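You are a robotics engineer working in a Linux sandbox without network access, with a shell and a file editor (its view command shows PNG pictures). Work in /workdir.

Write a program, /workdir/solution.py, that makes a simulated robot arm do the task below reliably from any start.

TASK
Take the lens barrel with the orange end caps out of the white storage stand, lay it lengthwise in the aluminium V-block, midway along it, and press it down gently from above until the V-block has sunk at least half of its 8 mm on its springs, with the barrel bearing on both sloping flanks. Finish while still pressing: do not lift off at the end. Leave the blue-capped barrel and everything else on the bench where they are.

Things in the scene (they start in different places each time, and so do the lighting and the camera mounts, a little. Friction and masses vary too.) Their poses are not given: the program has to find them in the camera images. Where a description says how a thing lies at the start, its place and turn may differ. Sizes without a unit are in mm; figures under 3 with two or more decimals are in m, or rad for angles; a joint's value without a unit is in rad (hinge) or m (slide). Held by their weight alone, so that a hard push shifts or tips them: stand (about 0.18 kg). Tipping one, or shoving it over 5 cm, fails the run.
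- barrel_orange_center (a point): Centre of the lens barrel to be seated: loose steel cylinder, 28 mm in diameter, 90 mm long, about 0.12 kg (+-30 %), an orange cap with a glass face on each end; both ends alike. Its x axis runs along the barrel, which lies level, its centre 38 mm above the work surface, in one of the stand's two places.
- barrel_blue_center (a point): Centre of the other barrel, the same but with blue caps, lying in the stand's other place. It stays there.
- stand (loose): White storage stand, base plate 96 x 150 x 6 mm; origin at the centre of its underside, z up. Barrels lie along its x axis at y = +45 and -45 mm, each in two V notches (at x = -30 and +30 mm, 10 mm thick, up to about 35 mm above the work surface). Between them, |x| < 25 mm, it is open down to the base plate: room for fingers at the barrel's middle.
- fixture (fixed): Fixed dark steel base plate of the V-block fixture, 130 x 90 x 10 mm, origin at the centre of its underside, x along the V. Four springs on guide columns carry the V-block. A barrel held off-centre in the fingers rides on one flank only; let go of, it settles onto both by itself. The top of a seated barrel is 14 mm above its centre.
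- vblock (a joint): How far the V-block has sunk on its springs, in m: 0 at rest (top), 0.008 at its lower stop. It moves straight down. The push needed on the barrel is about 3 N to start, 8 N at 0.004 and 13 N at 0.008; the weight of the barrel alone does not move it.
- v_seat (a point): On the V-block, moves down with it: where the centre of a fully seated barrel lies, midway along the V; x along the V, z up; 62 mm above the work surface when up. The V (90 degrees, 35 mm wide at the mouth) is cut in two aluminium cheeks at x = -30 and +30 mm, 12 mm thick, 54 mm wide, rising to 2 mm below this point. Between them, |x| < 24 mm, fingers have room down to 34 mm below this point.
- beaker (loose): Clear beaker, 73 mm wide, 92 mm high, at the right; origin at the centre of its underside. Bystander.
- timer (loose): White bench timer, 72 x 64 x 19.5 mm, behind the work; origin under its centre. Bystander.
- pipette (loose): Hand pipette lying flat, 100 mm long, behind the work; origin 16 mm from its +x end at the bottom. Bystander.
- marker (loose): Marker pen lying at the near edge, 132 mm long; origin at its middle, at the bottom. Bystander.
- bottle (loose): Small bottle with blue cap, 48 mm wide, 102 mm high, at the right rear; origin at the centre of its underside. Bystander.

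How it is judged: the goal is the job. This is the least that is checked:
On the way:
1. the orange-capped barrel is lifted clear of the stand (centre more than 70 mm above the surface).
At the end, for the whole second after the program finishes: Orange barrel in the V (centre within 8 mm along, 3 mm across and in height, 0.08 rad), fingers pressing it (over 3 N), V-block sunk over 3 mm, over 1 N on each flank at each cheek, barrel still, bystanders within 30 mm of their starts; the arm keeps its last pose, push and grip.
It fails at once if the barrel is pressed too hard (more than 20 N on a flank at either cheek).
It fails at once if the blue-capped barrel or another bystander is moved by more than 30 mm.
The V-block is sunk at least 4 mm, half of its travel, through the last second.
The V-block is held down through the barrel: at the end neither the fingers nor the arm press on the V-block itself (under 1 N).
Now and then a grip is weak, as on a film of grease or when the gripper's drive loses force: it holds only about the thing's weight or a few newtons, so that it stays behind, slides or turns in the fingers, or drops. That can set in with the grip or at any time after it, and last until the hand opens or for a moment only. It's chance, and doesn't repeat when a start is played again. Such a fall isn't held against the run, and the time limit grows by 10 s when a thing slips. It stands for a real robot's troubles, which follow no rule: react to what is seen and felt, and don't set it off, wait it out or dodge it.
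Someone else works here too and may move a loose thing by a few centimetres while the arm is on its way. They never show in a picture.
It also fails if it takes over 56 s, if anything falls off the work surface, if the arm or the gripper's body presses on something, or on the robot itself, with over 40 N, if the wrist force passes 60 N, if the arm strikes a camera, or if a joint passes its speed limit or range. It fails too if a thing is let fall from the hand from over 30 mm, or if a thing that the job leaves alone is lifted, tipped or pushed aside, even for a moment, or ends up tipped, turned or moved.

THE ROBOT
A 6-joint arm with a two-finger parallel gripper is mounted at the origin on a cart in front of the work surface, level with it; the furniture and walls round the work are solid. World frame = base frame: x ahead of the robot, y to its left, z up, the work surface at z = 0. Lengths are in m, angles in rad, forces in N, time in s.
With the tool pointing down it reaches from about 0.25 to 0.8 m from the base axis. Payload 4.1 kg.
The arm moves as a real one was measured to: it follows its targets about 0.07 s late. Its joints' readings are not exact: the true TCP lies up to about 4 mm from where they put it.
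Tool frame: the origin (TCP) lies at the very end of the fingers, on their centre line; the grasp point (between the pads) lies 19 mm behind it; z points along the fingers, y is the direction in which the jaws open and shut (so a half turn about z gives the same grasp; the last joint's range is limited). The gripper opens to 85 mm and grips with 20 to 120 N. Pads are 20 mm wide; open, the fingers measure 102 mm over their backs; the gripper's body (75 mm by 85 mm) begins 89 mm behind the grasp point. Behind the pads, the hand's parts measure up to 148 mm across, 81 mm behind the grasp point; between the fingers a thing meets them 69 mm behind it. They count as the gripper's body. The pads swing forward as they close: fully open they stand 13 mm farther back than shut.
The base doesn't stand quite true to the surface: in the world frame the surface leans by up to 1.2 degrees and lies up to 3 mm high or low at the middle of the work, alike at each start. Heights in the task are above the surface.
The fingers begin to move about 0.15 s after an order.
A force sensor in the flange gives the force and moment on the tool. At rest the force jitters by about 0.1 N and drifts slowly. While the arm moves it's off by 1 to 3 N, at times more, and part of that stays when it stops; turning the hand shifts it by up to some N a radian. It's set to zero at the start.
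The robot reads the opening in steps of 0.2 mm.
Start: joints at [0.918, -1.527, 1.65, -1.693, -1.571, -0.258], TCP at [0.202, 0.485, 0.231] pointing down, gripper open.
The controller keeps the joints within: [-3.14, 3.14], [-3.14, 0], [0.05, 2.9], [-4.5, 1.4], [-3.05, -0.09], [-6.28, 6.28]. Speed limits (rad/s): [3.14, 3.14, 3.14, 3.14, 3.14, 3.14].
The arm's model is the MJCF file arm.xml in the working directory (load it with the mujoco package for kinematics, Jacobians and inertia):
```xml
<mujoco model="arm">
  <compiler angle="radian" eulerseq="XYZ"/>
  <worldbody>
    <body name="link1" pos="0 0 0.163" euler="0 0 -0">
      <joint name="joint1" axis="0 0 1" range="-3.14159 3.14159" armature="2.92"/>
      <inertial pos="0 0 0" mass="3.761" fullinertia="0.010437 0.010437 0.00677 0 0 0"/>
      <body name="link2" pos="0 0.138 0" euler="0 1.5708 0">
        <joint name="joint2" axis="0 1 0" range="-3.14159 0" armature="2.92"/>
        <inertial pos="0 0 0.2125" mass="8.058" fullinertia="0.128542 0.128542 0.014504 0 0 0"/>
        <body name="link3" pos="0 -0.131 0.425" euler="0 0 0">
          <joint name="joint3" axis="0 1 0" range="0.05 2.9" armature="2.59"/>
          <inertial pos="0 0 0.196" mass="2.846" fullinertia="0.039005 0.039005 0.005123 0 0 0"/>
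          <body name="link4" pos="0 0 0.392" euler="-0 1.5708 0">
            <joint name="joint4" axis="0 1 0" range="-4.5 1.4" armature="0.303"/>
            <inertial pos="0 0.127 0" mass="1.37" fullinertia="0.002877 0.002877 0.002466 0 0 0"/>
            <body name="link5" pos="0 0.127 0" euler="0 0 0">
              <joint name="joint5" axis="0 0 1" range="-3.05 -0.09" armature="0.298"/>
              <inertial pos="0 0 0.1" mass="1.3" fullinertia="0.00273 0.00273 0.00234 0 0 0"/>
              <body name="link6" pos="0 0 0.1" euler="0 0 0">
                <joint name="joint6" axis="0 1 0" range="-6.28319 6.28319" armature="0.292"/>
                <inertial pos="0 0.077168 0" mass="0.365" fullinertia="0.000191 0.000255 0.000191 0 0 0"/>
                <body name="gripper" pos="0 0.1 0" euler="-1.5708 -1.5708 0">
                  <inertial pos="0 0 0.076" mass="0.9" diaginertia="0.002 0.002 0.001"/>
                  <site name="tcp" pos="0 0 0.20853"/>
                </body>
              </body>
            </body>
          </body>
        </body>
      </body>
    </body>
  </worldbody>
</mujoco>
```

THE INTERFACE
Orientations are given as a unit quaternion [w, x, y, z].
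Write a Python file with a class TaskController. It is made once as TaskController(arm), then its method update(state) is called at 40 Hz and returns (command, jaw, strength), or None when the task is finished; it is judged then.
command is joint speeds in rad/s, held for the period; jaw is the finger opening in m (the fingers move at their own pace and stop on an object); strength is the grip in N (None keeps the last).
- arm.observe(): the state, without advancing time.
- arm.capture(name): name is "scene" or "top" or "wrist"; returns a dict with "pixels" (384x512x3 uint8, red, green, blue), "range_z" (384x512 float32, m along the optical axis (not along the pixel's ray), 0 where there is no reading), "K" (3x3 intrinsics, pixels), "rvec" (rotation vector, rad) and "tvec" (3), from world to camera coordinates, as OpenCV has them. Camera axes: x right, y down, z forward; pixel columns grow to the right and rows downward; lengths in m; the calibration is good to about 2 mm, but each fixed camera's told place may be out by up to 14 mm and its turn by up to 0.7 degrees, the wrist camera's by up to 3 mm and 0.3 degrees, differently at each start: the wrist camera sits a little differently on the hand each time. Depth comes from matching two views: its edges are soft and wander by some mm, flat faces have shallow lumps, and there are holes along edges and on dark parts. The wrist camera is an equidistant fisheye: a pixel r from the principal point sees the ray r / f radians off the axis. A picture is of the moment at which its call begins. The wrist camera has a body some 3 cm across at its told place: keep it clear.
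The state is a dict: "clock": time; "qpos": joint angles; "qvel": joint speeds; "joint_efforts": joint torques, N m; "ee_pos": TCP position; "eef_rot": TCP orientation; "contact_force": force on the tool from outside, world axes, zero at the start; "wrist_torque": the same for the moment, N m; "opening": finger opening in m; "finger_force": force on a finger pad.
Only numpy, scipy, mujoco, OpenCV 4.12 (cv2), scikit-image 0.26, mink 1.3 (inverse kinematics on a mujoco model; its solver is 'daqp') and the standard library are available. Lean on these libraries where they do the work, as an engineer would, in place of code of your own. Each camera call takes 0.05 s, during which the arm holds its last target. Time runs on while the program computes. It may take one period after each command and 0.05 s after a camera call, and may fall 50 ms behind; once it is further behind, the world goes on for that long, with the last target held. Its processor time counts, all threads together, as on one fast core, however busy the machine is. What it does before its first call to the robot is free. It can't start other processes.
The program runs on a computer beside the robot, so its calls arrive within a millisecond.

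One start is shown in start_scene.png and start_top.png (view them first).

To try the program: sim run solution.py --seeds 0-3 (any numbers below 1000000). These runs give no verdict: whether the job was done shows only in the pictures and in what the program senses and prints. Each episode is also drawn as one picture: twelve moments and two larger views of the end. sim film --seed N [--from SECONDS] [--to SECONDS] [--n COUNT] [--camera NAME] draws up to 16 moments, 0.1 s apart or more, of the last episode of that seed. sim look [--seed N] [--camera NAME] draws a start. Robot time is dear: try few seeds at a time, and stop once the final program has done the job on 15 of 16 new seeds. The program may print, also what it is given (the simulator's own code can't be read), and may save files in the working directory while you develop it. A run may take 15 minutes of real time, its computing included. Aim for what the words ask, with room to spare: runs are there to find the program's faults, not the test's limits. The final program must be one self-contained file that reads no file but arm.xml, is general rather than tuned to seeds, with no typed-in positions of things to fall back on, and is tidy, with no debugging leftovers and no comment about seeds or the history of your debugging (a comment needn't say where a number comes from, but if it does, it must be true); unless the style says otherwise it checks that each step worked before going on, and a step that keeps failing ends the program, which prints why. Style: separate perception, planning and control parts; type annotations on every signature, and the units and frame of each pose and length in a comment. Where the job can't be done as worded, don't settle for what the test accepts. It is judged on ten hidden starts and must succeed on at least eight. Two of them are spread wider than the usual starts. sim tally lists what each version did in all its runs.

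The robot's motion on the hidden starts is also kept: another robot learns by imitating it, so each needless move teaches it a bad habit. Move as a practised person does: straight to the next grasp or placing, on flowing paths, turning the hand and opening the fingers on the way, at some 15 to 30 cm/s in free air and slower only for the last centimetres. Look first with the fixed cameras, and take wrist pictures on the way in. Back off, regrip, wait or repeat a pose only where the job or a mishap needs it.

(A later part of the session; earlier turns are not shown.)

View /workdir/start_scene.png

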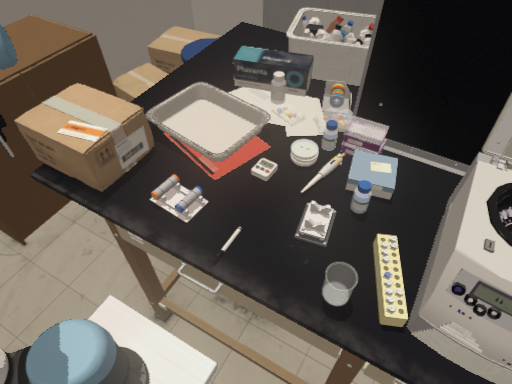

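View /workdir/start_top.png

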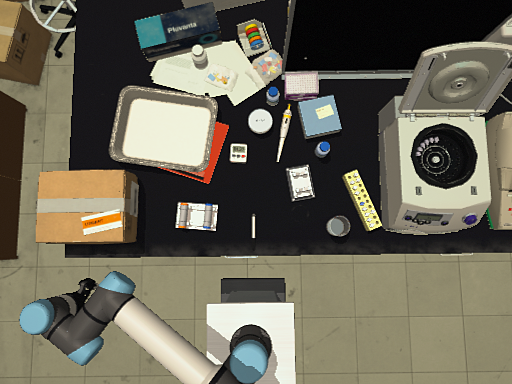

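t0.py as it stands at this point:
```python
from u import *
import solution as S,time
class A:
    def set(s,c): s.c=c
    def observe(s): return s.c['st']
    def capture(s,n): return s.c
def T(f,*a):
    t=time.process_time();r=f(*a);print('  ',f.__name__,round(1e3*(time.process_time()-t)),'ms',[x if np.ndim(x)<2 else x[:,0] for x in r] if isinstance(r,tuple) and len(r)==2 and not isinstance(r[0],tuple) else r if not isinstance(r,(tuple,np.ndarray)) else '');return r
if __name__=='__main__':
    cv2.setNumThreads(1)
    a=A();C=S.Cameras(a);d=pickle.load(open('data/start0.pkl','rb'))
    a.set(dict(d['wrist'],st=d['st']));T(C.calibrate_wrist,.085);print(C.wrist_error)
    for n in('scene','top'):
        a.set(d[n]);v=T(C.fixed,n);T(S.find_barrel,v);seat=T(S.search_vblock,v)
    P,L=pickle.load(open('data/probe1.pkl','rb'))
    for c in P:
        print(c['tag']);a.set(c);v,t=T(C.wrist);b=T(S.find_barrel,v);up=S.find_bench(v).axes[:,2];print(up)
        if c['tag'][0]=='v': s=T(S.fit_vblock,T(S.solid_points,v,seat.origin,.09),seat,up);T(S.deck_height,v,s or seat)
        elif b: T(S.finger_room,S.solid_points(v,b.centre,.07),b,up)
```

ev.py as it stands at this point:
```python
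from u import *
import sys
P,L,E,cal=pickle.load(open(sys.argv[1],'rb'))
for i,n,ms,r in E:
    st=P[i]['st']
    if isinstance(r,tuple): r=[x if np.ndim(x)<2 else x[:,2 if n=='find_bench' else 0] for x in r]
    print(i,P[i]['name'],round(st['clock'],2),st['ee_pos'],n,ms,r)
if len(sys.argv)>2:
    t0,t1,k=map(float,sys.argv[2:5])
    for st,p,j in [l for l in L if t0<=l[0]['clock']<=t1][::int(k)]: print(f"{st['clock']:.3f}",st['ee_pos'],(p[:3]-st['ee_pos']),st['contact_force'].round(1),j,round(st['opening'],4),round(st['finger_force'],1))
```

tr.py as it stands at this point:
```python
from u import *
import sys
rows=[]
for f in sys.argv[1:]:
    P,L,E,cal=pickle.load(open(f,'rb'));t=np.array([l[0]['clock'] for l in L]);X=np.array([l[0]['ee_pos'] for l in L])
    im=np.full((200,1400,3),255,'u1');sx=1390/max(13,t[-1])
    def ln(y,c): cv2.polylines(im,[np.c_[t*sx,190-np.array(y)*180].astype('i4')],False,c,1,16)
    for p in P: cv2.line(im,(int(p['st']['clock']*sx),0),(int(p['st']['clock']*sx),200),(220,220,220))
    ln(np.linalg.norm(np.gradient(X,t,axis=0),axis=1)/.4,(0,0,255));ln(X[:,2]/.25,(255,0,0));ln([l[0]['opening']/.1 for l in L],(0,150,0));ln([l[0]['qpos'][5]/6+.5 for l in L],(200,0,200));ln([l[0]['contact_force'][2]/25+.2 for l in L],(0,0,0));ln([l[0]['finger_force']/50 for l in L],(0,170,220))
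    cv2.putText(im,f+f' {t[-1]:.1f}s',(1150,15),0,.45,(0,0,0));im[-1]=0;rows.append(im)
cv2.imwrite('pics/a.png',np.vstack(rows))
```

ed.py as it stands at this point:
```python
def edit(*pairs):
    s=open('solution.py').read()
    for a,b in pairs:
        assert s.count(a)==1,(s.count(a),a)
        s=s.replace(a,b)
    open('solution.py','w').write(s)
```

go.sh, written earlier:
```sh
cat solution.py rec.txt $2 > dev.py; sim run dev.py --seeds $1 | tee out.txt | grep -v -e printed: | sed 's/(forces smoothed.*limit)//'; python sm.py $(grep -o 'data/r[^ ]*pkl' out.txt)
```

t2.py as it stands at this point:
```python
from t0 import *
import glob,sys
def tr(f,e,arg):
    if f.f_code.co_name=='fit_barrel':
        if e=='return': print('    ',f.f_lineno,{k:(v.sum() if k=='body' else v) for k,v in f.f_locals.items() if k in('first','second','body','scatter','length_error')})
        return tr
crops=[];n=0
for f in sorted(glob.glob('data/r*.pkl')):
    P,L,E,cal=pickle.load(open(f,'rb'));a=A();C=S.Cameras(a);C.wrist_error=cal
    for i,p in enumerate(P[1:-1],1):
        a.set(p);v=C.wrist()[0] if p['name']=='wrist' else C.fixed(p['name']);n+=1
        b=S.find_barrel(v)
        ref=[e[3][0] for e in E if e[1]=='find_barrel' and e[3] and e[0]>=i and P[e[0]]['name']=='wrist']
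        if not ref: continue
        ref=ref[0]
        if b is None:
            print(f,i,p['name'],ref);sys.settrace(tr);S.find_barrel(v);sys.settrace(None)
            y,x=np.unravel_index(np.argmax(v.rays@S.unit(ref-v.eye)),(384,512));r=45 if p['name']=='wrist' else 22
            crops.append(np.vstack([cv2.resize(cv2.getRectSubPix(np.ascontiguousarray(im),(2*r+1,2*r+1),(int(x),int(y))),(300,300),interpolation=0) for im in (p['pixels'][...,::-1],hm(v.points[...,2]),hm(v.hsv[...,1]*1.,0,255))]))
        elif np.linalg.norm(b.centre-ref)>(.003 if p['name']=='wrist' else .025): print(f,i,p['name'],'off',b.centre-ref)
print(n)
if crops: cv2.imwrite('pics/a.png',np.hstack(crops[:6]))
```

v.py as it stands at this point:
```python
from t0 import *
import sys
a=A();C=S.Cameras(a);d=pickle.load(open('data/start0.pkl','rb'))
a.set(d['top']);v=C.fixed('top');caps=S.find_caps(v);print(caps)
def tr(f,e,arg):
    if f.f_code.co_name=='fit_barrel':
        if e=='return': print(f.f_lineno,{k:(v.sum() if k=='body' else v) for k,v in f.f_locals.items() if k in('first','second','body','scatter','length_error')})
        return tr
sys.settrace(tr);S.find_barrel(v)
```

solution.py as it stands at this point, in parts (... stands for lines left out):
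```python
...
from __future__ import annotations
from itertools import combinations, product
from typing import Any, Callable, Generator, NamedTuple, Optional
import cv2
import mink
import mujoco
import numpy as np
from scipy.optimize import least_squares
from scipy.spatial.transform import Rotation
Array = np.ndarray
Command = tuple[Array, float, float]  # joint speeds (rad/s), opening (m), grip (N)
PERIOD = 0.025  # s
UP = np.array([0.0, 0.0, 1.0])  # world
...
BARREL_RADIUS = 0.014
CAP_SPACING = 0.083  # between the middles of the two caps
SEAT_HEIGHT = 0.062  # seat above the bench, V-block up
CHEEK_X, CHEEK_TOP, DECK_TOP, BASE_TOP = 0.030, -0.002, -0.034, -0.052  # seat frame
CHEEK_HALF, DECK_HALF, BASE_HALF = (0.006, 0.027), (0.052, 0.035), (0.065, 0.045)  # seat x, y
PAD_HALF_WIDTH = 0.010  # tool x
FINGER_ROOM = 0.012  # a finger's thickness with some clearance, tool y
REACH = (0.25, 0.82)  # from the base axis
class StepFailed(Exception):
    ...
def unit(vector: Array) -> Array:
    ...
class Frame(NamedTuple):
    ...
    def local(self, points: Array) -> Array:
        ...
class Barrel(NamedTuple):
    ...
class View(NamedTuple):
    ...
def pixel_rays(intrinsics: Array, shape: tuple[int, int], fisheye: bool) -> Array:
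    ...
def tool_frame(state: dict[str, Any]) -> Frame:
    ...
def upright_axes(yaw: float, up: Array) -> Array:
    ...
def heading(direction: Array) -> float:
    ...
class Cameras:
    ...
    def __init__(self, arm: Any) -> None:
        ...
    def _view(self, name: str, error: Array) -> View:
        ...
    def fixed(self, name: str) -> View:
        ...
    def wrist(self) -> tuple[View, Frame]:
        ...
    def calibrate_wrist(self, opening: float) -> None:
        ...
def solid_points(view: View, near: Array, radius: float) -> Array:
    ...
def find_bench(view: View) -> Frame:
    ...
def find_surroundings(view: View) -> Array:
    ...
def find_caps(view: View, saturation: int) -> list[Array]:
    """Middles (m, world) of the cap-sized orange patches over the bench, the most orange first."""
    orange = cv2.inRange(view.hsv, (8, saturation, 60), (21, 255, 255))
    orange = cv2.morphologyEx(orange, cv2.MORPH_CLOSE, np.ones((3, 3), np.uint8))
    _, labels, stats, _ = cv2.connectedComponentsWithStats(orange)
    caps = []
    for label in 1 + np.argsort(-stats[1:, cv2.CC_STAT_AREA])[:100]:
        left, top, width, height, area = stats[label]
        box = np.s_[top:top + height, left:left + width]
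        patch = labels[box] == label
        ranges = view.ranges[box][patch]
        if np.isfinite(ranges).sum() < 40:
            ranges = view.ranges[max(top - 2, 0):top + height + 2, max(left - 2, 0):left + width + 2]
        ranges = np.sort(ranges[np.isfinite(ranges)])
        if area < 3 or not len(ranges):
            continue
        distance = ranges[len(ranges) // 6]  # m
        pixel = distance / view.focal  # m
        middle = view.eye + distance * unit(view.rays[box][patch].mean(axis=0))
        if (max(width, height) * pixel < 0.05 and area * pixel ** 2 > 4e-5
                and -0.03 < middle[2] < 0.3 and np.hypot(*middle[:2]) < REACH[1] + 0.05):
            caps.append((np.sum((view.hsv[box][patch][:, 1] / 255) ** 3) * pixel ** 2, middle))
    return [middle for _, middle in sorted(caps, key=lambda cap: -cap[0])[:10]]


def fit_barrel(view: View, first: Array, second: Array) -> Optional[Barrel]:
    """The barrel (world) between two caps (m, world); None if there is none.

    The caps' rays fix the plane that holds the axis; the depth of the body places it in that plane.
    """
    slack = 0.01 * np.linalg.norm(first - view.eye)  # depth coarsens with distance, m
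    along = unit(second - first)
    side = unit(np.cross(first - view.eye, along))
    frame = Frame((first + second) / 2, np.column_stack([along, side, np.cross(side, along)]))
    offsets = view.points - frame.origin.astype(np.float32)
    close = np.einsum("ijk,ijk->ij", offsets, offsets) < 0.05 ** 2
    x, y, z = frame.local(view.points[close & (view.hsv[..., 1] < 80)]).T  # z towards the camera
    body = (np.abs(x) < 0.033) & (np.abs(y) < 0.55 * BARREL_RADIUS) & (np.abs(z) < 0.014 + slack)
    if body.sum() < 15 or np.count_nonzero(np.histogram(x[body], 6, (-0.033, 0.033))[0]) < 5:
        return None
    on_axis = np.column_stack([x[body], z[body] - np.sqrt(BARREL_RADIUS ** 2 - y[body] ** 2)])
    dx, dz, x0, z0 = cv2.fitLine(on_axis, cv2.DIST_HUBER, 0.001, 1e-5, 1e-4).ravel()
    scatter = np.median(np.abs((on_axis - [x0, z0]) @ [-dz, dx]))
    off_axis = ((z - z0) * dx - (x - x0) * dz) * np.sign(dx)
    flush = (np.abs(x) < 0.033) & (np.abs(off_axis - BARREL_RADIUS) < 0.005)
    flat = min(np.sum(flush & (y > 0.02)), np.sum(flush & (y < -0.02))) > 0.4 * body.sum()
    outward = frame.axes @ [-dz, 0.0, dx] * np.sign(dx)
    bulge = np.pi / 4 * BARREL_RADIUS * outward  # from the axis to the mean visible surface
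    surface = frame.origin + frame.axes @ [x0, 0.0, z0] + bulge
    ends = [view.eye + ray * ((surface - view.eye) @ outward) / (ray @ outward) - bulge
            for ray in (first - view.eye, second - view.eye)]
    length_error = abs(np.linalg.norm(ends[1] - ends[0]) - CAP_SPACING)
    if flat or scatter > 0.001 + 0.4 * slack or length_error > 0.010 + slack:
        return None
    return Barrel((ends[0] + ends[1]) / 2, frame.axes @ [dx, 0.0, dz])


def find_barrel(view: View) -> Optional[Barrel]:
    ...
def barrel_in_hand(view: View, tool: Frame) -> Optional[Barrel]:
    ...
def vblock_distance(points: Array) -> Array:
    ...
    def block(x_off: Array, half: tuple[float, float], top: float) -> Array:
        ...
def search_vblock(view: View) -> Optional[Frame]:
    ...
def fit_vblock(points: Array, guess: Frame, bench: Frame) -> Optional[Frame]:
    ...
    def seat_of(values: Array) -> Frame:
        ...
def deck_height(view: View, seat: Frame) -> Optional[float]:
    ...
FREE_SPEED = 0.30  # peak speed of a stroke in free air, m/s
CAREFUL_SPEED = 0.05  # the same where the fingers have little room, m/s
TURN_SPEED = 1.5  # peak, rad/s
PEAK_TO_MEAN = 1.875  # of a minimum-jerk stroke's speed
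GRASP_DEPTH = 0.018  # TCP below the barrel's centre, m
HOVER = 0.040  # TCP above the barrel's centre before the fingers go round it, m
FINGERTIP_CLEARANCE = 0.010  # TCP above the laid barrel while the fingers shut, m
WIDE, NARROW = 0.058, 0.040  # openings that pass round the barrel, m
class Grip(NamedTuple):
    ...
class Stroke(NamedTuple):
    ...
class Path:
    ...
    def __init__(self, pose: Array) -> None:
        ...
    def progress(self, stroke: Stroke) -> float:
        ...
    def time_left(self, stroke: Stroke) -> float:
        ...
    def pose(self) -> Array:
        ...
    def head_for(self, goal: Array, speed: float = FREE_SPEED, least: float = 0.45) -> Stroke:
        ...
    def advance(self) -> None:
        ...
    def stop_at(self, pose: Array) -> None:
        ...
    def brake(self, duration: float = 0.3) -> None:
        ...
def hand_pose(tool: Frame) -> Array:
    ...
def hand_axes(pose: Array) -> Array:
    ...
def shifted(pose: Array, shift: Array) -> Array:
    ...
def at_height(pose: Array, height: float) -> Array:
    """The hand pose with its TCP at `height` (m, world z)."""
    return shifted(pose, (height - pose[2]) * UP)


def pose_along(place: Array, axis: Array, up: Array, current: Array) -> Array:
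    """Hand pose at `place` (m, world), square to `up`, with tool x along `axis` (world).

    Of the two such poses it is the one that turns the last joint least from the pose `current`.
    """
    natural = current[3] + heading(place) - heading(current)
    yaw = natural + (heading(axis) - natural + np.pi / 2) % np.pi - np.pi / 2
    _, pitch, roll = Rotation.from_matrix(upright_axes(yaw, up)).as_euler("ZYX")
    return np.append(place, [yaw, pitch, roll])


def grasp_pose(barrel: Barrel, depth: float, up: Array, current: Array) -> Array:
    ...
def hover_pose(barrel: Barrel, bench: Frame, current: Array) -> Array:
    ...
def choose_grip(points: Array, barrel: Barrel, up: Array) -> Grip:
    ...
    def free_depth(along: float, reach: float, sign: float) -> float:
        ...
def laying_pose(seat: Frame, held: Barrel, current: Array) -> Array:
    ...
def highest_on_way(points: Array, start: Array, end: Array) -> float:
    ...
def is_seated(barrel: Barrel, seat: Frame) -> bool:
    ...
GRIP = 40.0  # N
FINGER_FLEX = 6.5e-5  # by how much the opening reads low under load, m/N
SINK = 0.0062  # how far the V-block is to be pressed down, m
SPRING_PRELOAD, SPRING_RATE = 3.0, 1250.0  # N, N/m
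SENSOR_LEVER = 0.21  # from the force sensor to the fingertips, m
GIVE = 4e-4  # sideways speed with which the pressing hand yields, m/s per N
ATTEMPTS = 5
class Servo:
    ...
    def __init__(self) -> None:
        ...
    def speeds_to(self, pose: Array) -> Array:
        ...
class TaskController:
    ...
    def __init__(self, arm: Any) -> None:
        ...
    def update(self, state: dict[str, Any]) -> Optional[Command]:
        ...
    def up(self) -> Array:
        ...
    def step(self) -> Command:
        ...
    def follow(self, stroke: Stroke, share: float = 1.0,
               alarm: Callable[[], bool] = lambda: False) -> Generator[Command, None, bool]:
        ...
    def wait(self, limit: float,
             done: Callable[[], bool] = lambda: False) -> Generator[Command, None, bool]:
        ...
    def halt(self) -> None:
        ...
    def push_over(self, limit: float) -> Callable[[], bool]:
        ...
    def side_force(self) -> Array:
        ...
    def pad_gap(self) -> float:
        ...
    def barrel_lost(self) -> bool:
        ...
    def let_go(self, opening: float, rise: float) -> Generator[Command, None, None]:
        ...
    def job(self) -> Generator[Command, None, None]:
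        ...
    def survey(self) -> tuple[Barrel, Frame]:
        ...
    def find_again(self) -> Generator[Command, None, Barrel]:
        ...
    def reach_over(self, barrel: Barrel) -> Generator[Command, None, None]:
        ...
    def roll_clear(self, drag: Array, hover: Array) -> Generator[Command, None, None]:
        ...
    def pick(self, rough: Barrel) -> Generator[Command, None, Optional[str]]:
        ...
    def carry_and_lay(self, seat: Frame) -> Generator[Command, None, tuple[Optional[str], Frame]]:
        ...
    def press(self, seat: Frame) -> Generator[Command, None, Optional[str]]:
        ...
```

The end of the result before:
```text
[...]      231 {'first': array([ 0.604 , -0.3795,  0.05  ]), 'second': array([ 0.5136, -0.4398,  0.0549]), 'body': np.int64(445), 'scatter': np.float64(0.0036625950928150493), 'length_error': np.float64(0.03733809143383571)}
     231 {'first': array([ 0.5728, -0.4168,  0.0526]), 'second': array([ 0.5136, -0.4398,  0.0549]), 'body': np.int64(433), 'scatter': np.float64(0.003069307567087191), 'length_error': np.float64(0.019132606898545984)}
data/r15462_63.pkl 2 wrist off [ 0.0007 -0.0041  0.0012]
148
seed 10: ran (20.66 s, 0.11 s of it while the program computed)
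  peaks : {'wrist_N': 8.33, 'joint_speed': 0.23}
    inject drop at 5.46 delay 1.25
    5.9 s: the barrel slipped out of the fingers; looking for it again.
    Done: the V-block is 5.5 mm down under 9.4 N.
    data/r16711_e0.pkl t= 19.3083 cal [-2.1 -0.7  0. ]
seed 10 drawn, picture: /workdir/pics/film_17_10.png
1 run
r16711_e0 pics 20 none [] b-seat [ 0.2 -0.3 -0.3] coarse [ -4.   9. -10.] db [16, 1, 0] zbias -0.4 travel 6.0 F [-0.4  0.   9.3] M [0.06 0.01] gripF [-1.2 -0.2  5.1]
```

```bash
cd /workdir; cat > t3.py <<'E'
from t0 import *
import glob
src=open('solution.py').read().replace("            caps.append((np.sum","            ST.append((middle,np.median(view.hsv[box][patch],0),area*pixel**2*1e6,max(width,height)*pixel*1e3))\n            caps.append((np.sum")
G={'ST':[],'__name__':'solution'};exec(src,G);Tr=[];Fa=[]
for f in sorted(glob.glob('data/r*.pkl')):
    P,L,E,cal=pickle.load(open(f,'rb'));a=A();C=S.Cameras(a)
    for i,p in enumerate(P[1:-1],1):
        a.set(p);v=C.wrist()[0] if p['name']=='wrist' else C.fixed(p['name']);b=S.find_barrel(v)
        if not b: continue
        G['ST'].clear();G['find_caps'](v,115)
        for m,h,ar,w in G['ST']: (Tr if np.linalg.norm(m-b.centre)<.06 else Fa).append([*h,ar,w,*m])
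Tr=np.array(Tr);Fa=np.array(Fa)
for n,X in (('true',Tr),('false',Fa),('rack',Fa[Fa[:,6]<-.3]),('mid',Fa[abs(Fa[:,6])<.3]),('box',Fa[Fa[:,6]>.3])):
    print(n,len(X)); 
    if len(X): print(np.percentile(X,[0,3,50,97,100],axis=0).round(2))
E
python t3.py; python ev.py data/r16711_e0.pkl | cut -c1-150 | sed -n 12,32p; python tr.py data/r16711_e0.pkl data/r15455_9d.pkl data/r15442_19.pkl data/r15462_63.pkl
```

View /workdir/pics/a.png

```text
true 330
[[  9.   146.   111.    93.23  17.53   0.37  -0.24   0.02]
 [ 10.   156.94 147.35 153.51  24.41   0.39  -0.2    0.03]
 [ 12.   202.   233.   208.71  27.02   0.49   0.16   0.06]
 [ 16.   217.13 253.   291.84  29.63   0.64   0.33   0.14]
 [ 17.   255.   255.   414.69  31.43   0.71   0.33   0.15]]
false 264
[[  8.   113.    60.    40.12   7.66   0.34  -0.57  -0.  ]
 [ 13.45 114.    60.    43.21  10.58   0.4   -0.43   0.01]
 [ 16.   115.    94.    87.11  19.16   0.47   0.41   0.07]
 [ 21.   154.33 250.   547.88  44.56   0.64   0.51   0.17]
 [ 22.   192.   255.   948.89  49.11   0.86   0.68   0.18]]
rack 42
[[ 15.   116.    80.    43.3    7.66   0.34  -0.57   0.03]
 [ 21.   117.23  93.92  43.48   9.55   0.51  -0.44   0.05]
 [ 21.   126.   102.    75.39  12.57   0.55  -0.42   0.05]
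 [ 21.   128.31 123.5   95.53  13.88   0.6   -0.38   0.06]
 [ 22.   175.   124.   132.65  30.47   0.61  -0.37   0.06]]
mid 15
[[  8.   113.   106.    45.35   7.93   0.61  -0.19  -0.  ]
 [  8.   113.84 109.78  45.52   9.48   0.62  -0.17   0.  ]
 [  9.   135.   248.    73.21  18.37   0.65   0.18   0.01]
 [ 21.   172.77 254.58 224.81  26.4    0.85   0.26   0.03]
 [ 21.   175.5  255.   256.33  27.     0.86   0.28   0.04]]
box 207
[[ 14.   113.    60.    40.12   9.46   0.38   0.4    0.01]
 [ 14.   114.    60.    42.44  11.06   0.4    0.41   0.01]
 [ 16.   115.    92.   103.05  23.13   0.47   0.41   0.09]
 [ 18.   129.   230.23 654.28  45.62   0.6    0.57   0.17]
 [ 20.   192.   254.   948.89  49.11   0.63   0.68   0.18]]
6 wrist 6.16 [ 0.4989 -0.1453  0.1051] find_barrel 4 [array([ 0.4962, -0.1085,  0.0203]), array([-0.9993,  0.0322,  0.0165])]
7 wrist 6.46 [ 0.499  -0.1503  0.1051] find_barrel 4 [array([ 0.4966, -0.1414,  0.0208]), array([-1.    ,  0.0005,  0.0099])]
8 wrist 6.76 [ 0.499  -0.1503  0.1051] find_barrel 6 [array([ 0.4967, -0.1604,  0.0209]), array([-0.9998,  0.001 ,  0.0188])]
9 wrist 7.06 [ 0.499  -0.1503  0.1051] find_barrel 8 [array([ 0.4967, -0.1694,  0.0211]), array([-0.9999, -0.0004,  0.0114])]
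10 wrist 7.36 [ 0.499  -0.1503  0.1052] find_barrel 8 [array([ 0.4966, -0.1705,  0.0211]), array([-0.9999,  0.0035,  0.0163])]
11 wrist 7.76 [ 0.4979 -0.1646  0.0892] find_barrel 8 [array([ 0.4966, -0.1706,  0.021 ]), array([-0.9999, -0.0029,  0.0162])]
11 wrist 7.76 [ 0.4979 -0.1646  0.0892] choose_grip 4 [array([-0.    ,  0.007 , -0.0001]), -0.005, 0.04, array([-0.0001,  0.025 , -0.0003])]
12 wrist 9.76 [ 0.4967 -0.1635  0.0269] find_barrel 8 [array([ 0.4968, -0.1705,  0.021 ]), array([-0.9998, -0.0015,  0.02  ])]
13 wrist 11.48 [ 0.4978 -0.1382  0.0796] find_barrel 8 [array([ 0.4968, -0.1458,  0.0207]), array([-0.9999, -0.0019,  0.0136])]
13 wrist 11.48 [ 0.4978 -0.1382  0.0796] choose_grip 0 [array([-0., -0.,  0.]), 0.008704562136198312, 0.058, None]
14 wrist 13.96 [ 0.4967 -0.1459  0.0129] find_barrel 8 [array([ 0.4969, -0.146 ,  0.0206]), array([-0.9999, -0.0034,  0.0148])]
15 wrist 14.86 [ 0.4964 -0.1458  0.0405] find_barrel 4 [array([ 0.4965, -0.1454,  0.0487]), array([-0.9999,  0.0064,  0.015 ])]
15 wrist 14.86 [ 0.4964 -0.1458  0.0405] barrel_in_hand 4 [array([ 0.    , -0.    , -0.0082]), array([1.    , 0.    , 0.0005])]
16 wrist 15.43 [ 0.4994 -0.1998  0.1051] fit_vblock 15 [array([ 0.506 , -0.2381,  0.0701]), array([ 0.9913,  0.1305, -0.015 ])]
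16 wrist 15.43 [ 0.4994 -0.1998  0.1051] find_barrel 4 [array([ 0.4994, -0.1994,  0.1133]), array([-0.9965, -0.0821,  0.0155])]
16 wrist 15.43 [ 0.4994 -0.1998  0.1051] barrel_in_hand 4 [array([-0.0001, -0.    , -0.0082]), array([1.    , 0.    , 0.0006])]
17 wrist 15.83 [ 0.5043 -0.235   0.0966] fit_vblock 12 [array([ 0.5061, -0.2377,  0.0701]), array([ 0.9919,  0.1264, -0.015 ])]
17 wrist 15.83 [ 0.5043 -0.235   0.0966] find_barrel 4 [array([ 0.5041, -0.2345,  0.1048]), array([-0.9916, -0.1284,  0.0176])]
17 wrist 15.83 [ 0.5043 -0.235   0.0966] barrel_in_hand 4 [array([-0.0002, -0.    , -0.0081]), array([1.    , 0.    , 0.0024])]
18 wrist 17.21 [ 0.5066 -0.2375  0.0868] find_barrel 4 [array([ 0.5063, -0.2379,  0.0698]), array([-0.9907, -0.1349,  0.0182])]
18 wrist 17.21 [ 0.5066 -0.2375  0.0868] deck_height 4 -0.03396326690716189
```

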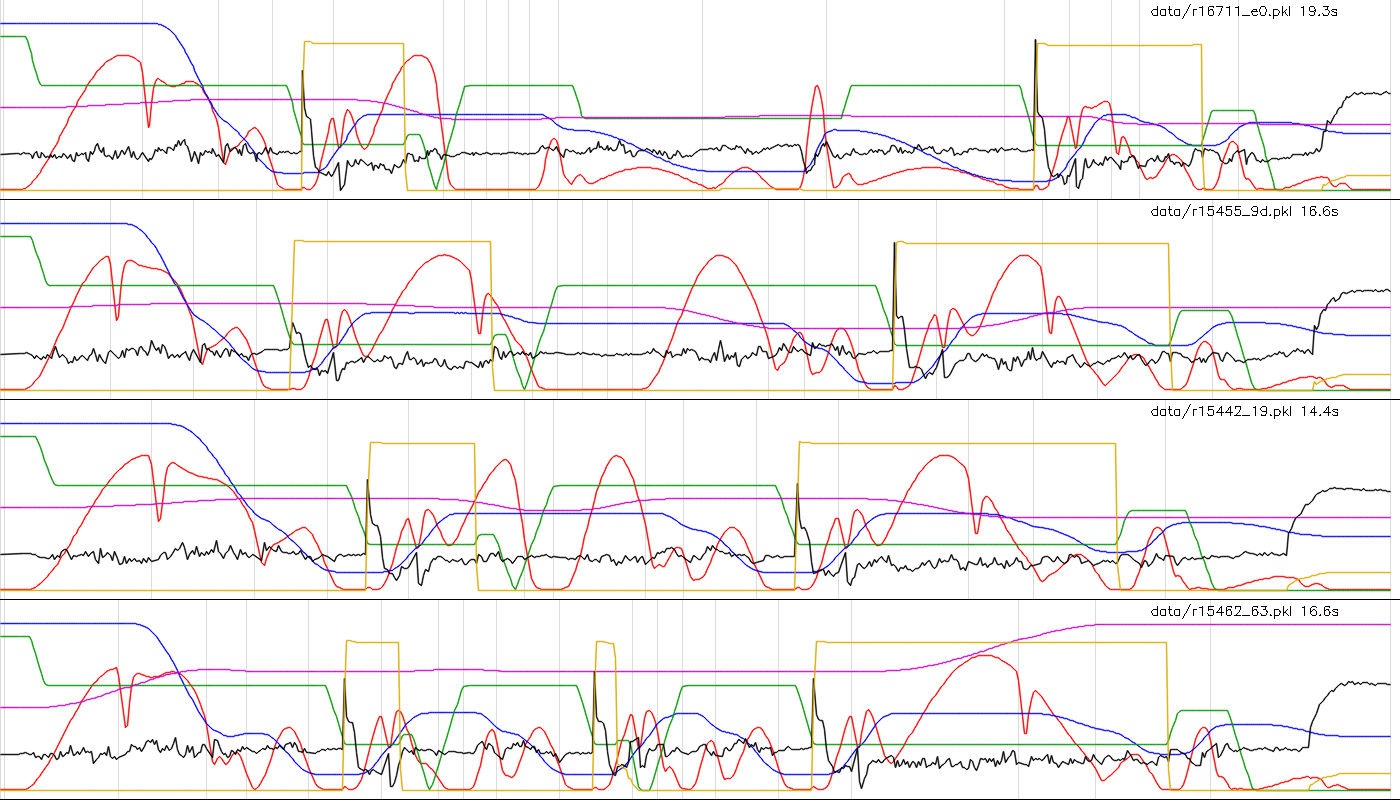

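```bash
cd /workdir; python - <<'E'
from ed import edit
edit(('''        if area < 3 or not len(ranges):
            continue
        distance = ranges[len(ranges) // 6]  # m
''','''        if area < 3 or not len(ranges) or not 8 <= np.median(view.hsv[box][patch][:, 0]) <= 19:
            continue
        distance = ranges[len(ranges) // (3 if area > 40 else 6)]  # m
'''),
("(8, saturation, 60), (21, 255, 255)","(7, saturation, 60), (22, 255, 255)"),
('''    Of the two such poses it is the one that turns the last joint least from the pose `current`.
''','''    Of the two such poses it is the one with tool x ahead; in a near tie, the one like `current`.
'''),
("natural = current[3] + heading(place) - heading(current)","natural = current[3] / 3"))
E
python t2.py | cut -c1-160
for s in $(seq 1000 1079); do sim look --seed $s --camera top; done | sed 's/picture: //' > looks.txt
python - <<'E'
import cv2,numpy as np
R=[]
for k,f in enumerate(open('looks.txt').read().split()):
    im=cv2.imread(f);h=cv2.cvtColor(im,cv2.COLOR_BGR2HSV)
    m=cv2.inRange(h,(10,60,60),(24,255,255));m[:160]=0;m[248:]=0
    N,l,s,c=cv2.connectedComponentsWithStats(m);b=1+np.argmax(s[1:,4]*(s[1:,0]<100));edge=np.where(l[205]==b)[0].max()
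    m=cv2.inRange(h,(9,170,150),(20,255,255))|cv2.inRange(h,(100,150,120),(120,255,255));m[:165]=0;m[250:]=0;m[:,:edge+2]=0;m[:,275:]=0
    R.append((round((np.where(m)[1].min()+3.5-edge)*3.65),1000+k,f))
R.sort();print([r[:2] for r in R])
L=[cv2.resize(cv2.imread(r[2])[110:270,100:390],None,fx=1.5,fy=1.5) for r in R[:6]+R[-3:]]
cv2.imwrite('pics/b.png',np.vstack([np.hstack(L[i:i+3]) for i in range(0,9,3)]))
E
```

View /workdir/pics/b.png

```text
data/r15188_45.pkl 1 top off [-0.0142  0.0213 -0.0077]
data/r15193_3f.pkl 1 top off [-0.0099  0.0092 -0.0253]
data/r15199_2c.pkl 3 wrist off [0.0545 0.255  0.0438]
data/r15462_63.pkl 2 wrist off [ 0.0007 -0.0039  0.0015]
166
Traceback (most recent call last):
  File "<stdin>", line 6, in <module>
ValueError: zero-size array to reduction operation maximum which has no identity
```

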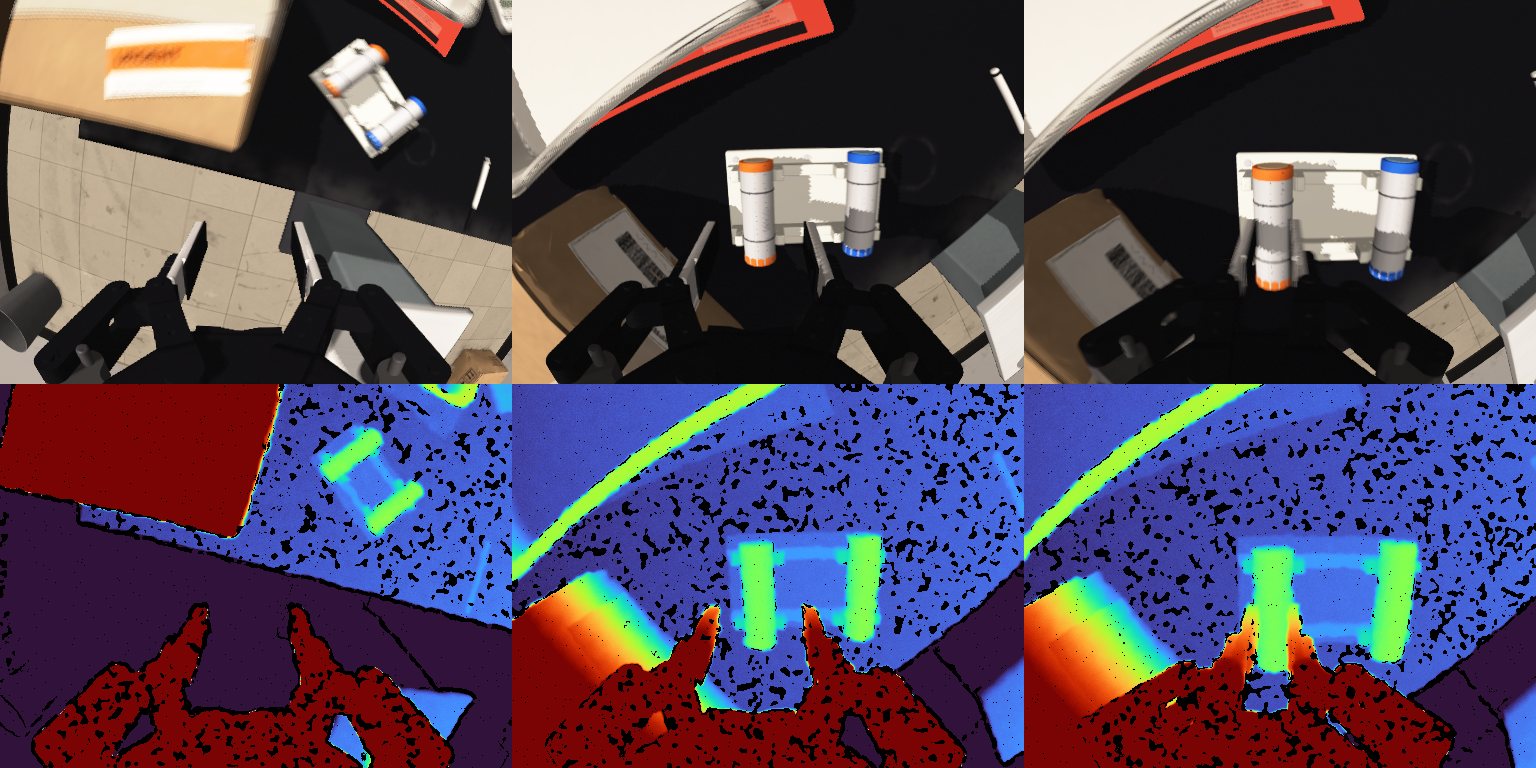

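```bash
cd /workdir; cat > v.py <<'E'
from t0 import *
import sys
P,L,E,cal=pickle.load(open('data/r15199_2c.pkl','rb'));a=A();C=S.Cameras(a);a.set(P[3]);v=C.wrist()[0]
print(S.find_caps(v,115))
def tr(f,e,arg):
    if f.f_code.co_name=='fit_barrel':
        if e=='return': print(f.f_lineno,{k:(v.sum() if k=='body' else v) for k,v in f.f_locals.items() if k in('first','second','body','scatter','length_error','flat')},arg)
        return tr
sys.settrace(tr);S.find_barrel(v);sys.settrace(None)
cv2.imwrite('pics/a.png',np.hstack([P[3]['pixels'][...,::-1],hm(v.hsv[...,1]*1.,0,255),cv2.cvtColor(cv2.inRange(v.hsv,(7,115,60),(22,255,255)),8)]))
E
python v.py
python - <<'E'
import cv2,numpy as np
R=[]
for k,f in enumerate(open('looks.txt').read().split()):
    im=cv2.imread(f);h=cv2.cvtColor(im,cv2.COLOR_BGR2HSV)
    m=cv2.inRange(h,(10,60,120),(24,255,255))[170:240,:165];edge=np.where((m>0).sum(0)>25)[0].max()
    m=cv2.inRange(h,(9,170,150),(20,255,255))|cv2.inRange(h,(100,150,120),(120,255,255));m[:175]=0;m[250:]=0;m[:,:edge+4]=0;m[:,275:]=0
    R.append((round((np.where(m)[1].min()+3.5-edge)*3.65),1000+k,f))
R.sort();print([r[:2] for r in R])
L=[cv2.resize(cv2.imread(r[2])[110:270,100:390],None,fx=1.5,fy=1.5) for r in R[:6]+R[-3:]]
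cv2.imwrite('pics/b.png',np.vstack([np.hstack(L[i:i+3]) for i in range(0,9,3)]))
E
```

View /workdir/pics/a.png

View /workdir/pics/b.png

```text
[array([0.6061, 0.4155, 0.0588]), array([0.5544, 0.1582, 0.0531]), array([0.4744, 0.1825, 0.0537]), array([0.5376, 0.4178, 0.1189])]
232 {'first': array([0.6061, 0.4155, 0.0588]), 'second': array([0.5376, 0.4178, 0.1189]), 'body': np.int64(617), 'scatter': np.float64(0.0011832033154803635), 'flat': np.False_, 'length_error': np.float64(0.007251975326724017)} Barrel(centre=array([0.5683, 0.4256, 0.0846]), axis=array([-0.7597,  0.0477,  0.6485]))
[(82, 1069), (104, 1067), (122, 1044), (126, 1017), (126, 1071), (130, 1036), (137, 1057), (141, 1027), (155, 1009), (155, 1026), (159, 1000), (159, 1051), (159, 1076), (162, 1028), (166, 1033), (173, 1013), (173, 1040), (177, 1006), (177, 1011), (195, 1010), (195, 1015), (195, 1061), (203, 1031), (203, 1079), (206, 1052), (214, 1046), (214, 1064), (217, 1075), (224, 1004), (224, 1012), (224, 1063), (228, 1059), (232, 1048), (232, 1070), (235, 1025), (235, 1041), (239, 1049), (243, 1005), (243, 1035), (250, 1029), (254, 1032), (261, 1054), (268, 1066), (272, 1038), (272, 1068), (272, 1073), (276, 1023), (279, 1042), (279, 1047), (283, 1045), (287, 1002), (290, 1050), (290, 1072), (297, 1056), (305, 1014), (305, 1022), (308, 1008), (312, 1007), (316, 1058), (319, 1034), (319, 1039), (323, 1074), (327, 1016), (330, 1053), (334, 1062), (341, 1065), (345, 1003), (345, 1024), (349, 1037), (352, 1030), (356, 1018), (363, 1001), (363, 1043), (363, 1055), (363, 1060), (363, 1078), (367, 1019), (367, 1020), (370, 1077), (385, 1021)]
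```

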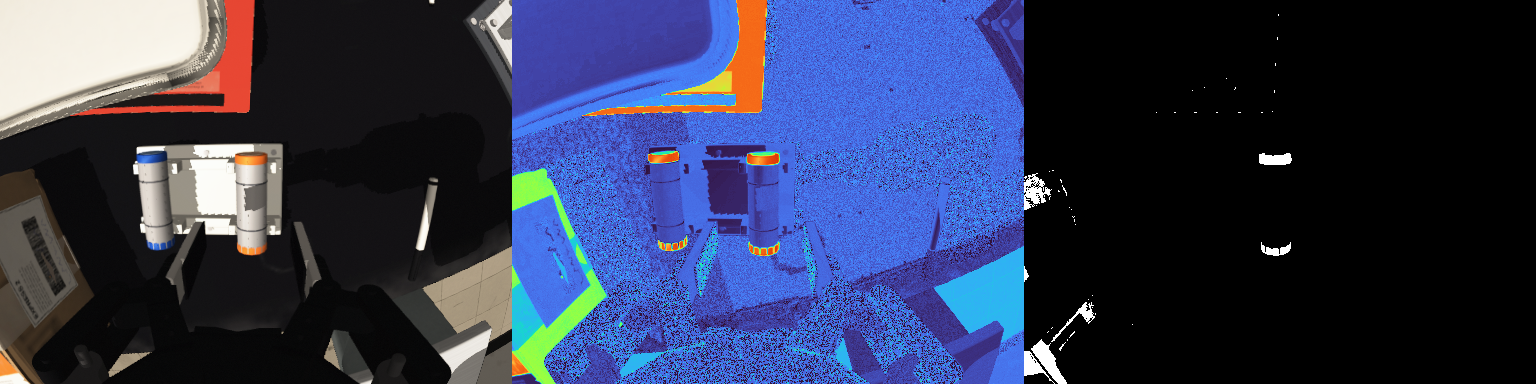

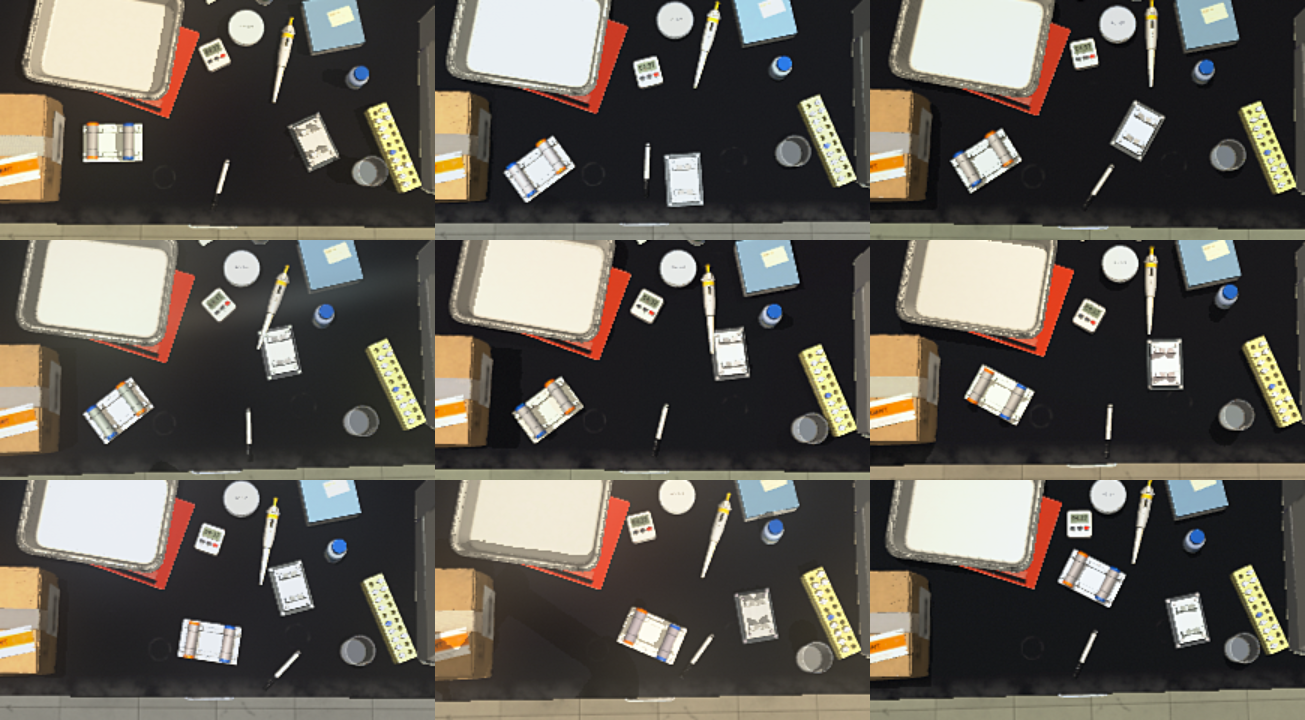

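```bash
cd /workdir; python - <<'E'
from ed import edit
edit(('''        ranges = view.ranges[box][patch]
''','''        hue, purity, brightness = np.median(view.hsv[box][patch], axis=0)
        if area < 3 or not 8 <= hue <= 19 or purity < saturation + 25 or brightness < 80:
            continue
        ranges = view.ranges[box][patch]
'''),
("if area < 3 or not len(ranges) or not 8 <= np.median(view.hsv[box][patch][:, 0]) <= 19:","if not len(ranges):"),
("np.sum((view.hsv[box][patch][:, 1] / 255) ** 3) * pixel ** 2","purity * brightness"),
("the most orange first","the most vivid first"),
('''    x, y, z = frame.local(view.points[close & (view.hsv[..., 1] < 80)]).T  # z towards the camera
    body = (np.abs(x) < 0.033) & (np.abs(y) < 0.55 * BARREL_RADIUS) & (np.abs(z) < 0.014 + slack)
''','''    x, y, z = frame.local(view.points[close]).T  # m; x along the barrel, z towards the camera
    body = ((np.abs(x) < 0.033) & (np.abs(y) < 0.55 * BARREL_RADIUS) & (np.abs(z) < 0.014 + slack)
            & (view.hsv[close][:, 1] < 80))
'''))
E
python t2.py | cut -c1-160
cat > t4.py <<'E'
from t0 import *
import glob
n=bad=0;miss={}
for f in sorted(glob.glob('data/r*.pkl')):
    P,L,E,cal=pickle.load(open(f,'rb'));a=A();C=S.Cameras(a)
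    for i,p in enumerate(P[1:-1],1):
        a.set(p);v=C.wrist()[0] if p['name']=='wrist' else C.fixed(p['name']);b=S.find_barrel(v)
        if not b: continue
        hide=v.rays@S.unit(b.centre-v.eye)>np.cos(.06/np.linalg.norm(b.centre-v.eye))
        for k,(g,o) in dict(same=(1,0),warm=([1.05,1,.88],0),cool=([.9,1,1.08],0),haze=(.8,35),dark=(.7,0)).items():
            h=cv2.cvtColor(np.clip(p['pixels']*np.array(g,float)+o,0,255).astype('u1'),cv2.COLOR_RGB2HSV)
            c=S.find_barrel(v._replace(hsv=h))
            if not c or np.linalg.norm(c.centre-b.centre)>.006: miss[k,p['name']]=miss.get((k,p['name']),0)+1
            h[hide]=0;c=S.find_barrel(v._replace(hsv=h));n+=1
            if c: print('FALSE',f,i,k,c.centre)
print(n,miss)
E
python t4.py; bash go.sh 1069,1071,1017,1021
```

```text
data/r15188_45.pkl 1 top off [-0.0142  0.0213 -0.0077]
data/r15193_3f.pkl 1 top off [-0.0099  0.0092 -0.0253]
data/r15462_63.pkl 2 wrist off [ 0.0007 -0.0039  0.0015]
166
FALSE data/r14655_1b.pkl 2 warm [0.6513 0.1346 0.0006]
FALSE data/r15199_2c.pkl 1 warm [0.8003 0.1335 0.0535]
830 {('dark', 'wrist'): 2, ('warm', 'top'): 1}
seed 1069: ran (12.64 s, 0.12 s of it while the program computed)
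  peaks : {'wrist_N': 9.09, 'joint_speed': 0.24}
    Done: the V-block is 5.8 mm down under 9.6 N.
    data/r17292_7e.pkl t= 11.2917 cal [-1.6  2.9  0. ]
seed 1071: ran (11.66 s, 0.11 s of it while the program computed)
  peaks : {'wrist_N': 8.88, 'joint_speed': 0.19}
    Done: the V-block is 5.7 mm down under 9.4 N.
    data/r17294_7d.pkl t= 10.3083 cal [0.6 3.6 0. ]
seed 1017: ran (11.64 s, 0.09 s of it while the program computed)
  peaks : {'wrist_N': 9.65, 'joint_speed': 0.19}
    Done: the V-block is 6.3 mm down under 9.6 N.
    data/r17293_e8.pkl t= 10.2917 cal [2.  2.6 0. ]
seed 1021: ran (12.52 s, 0.09 s of it while the program computed)
  peaks : {'wrist_N': 8.9, 'joint_speed': 0.39}
    Done: the V-block is 5.7 mm down under 9.6 N.
    data/r17294_b0.pkl t= 11.1667 cal [ 0.8 -1.7  0. ]
seed 1017 drawn, picture: /workdir/pics/film_21_1017.png
seed 1021 drawn, picture: /workdir/pics/film_21_1021.png
seed 1069 drawn, picture: /workdir/pics/film_21_1069.png
seed 1071 drawn, picture: /workdir/pics/film_21_1071.png
4 run
r17292_7e pics 10 none [] b-seat [-0.5  0.8  0. ] coarse [ 10. -15.  -2.] db [18, 1, 1] zbias -0.4 travel 5.9 F [0.  0.  9.7] M [ 0.06 -0.01] gripF [-0.9 -0.4  3.5]
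r17294_7d pics 10 none [] b-seat [-0.4 -0.  -1. ] coarse [-12.  11. -10.] db [23, 2, 1] zbias 2.6 travel 6.0 F [-0.3  0.1  9.4] M [0.06 0.02] gripF [-1.7  0.6  4.3]
r17293_e8 pics 10 none [] b-seat [-0.   0.1 -0.6] coarse [  5. -13. -10.] db [20, 1, 0] zbias 0.4 travel 6.3 F [0.3 0.5 9.6] M [0.04 0.03] gripF [-1.1 -0.5  4.2]
r17294_b0 pics 10 none [] b-seat [-0.3  0.3 -0.2] coarse [  4.  -3. -16.] db [16, 0, 0] zbias 1.2 travel 6.0 F [0.2 0.3 9.6] M [0.05 0.03] gripF [-1.2 -0.2  3.5]
```

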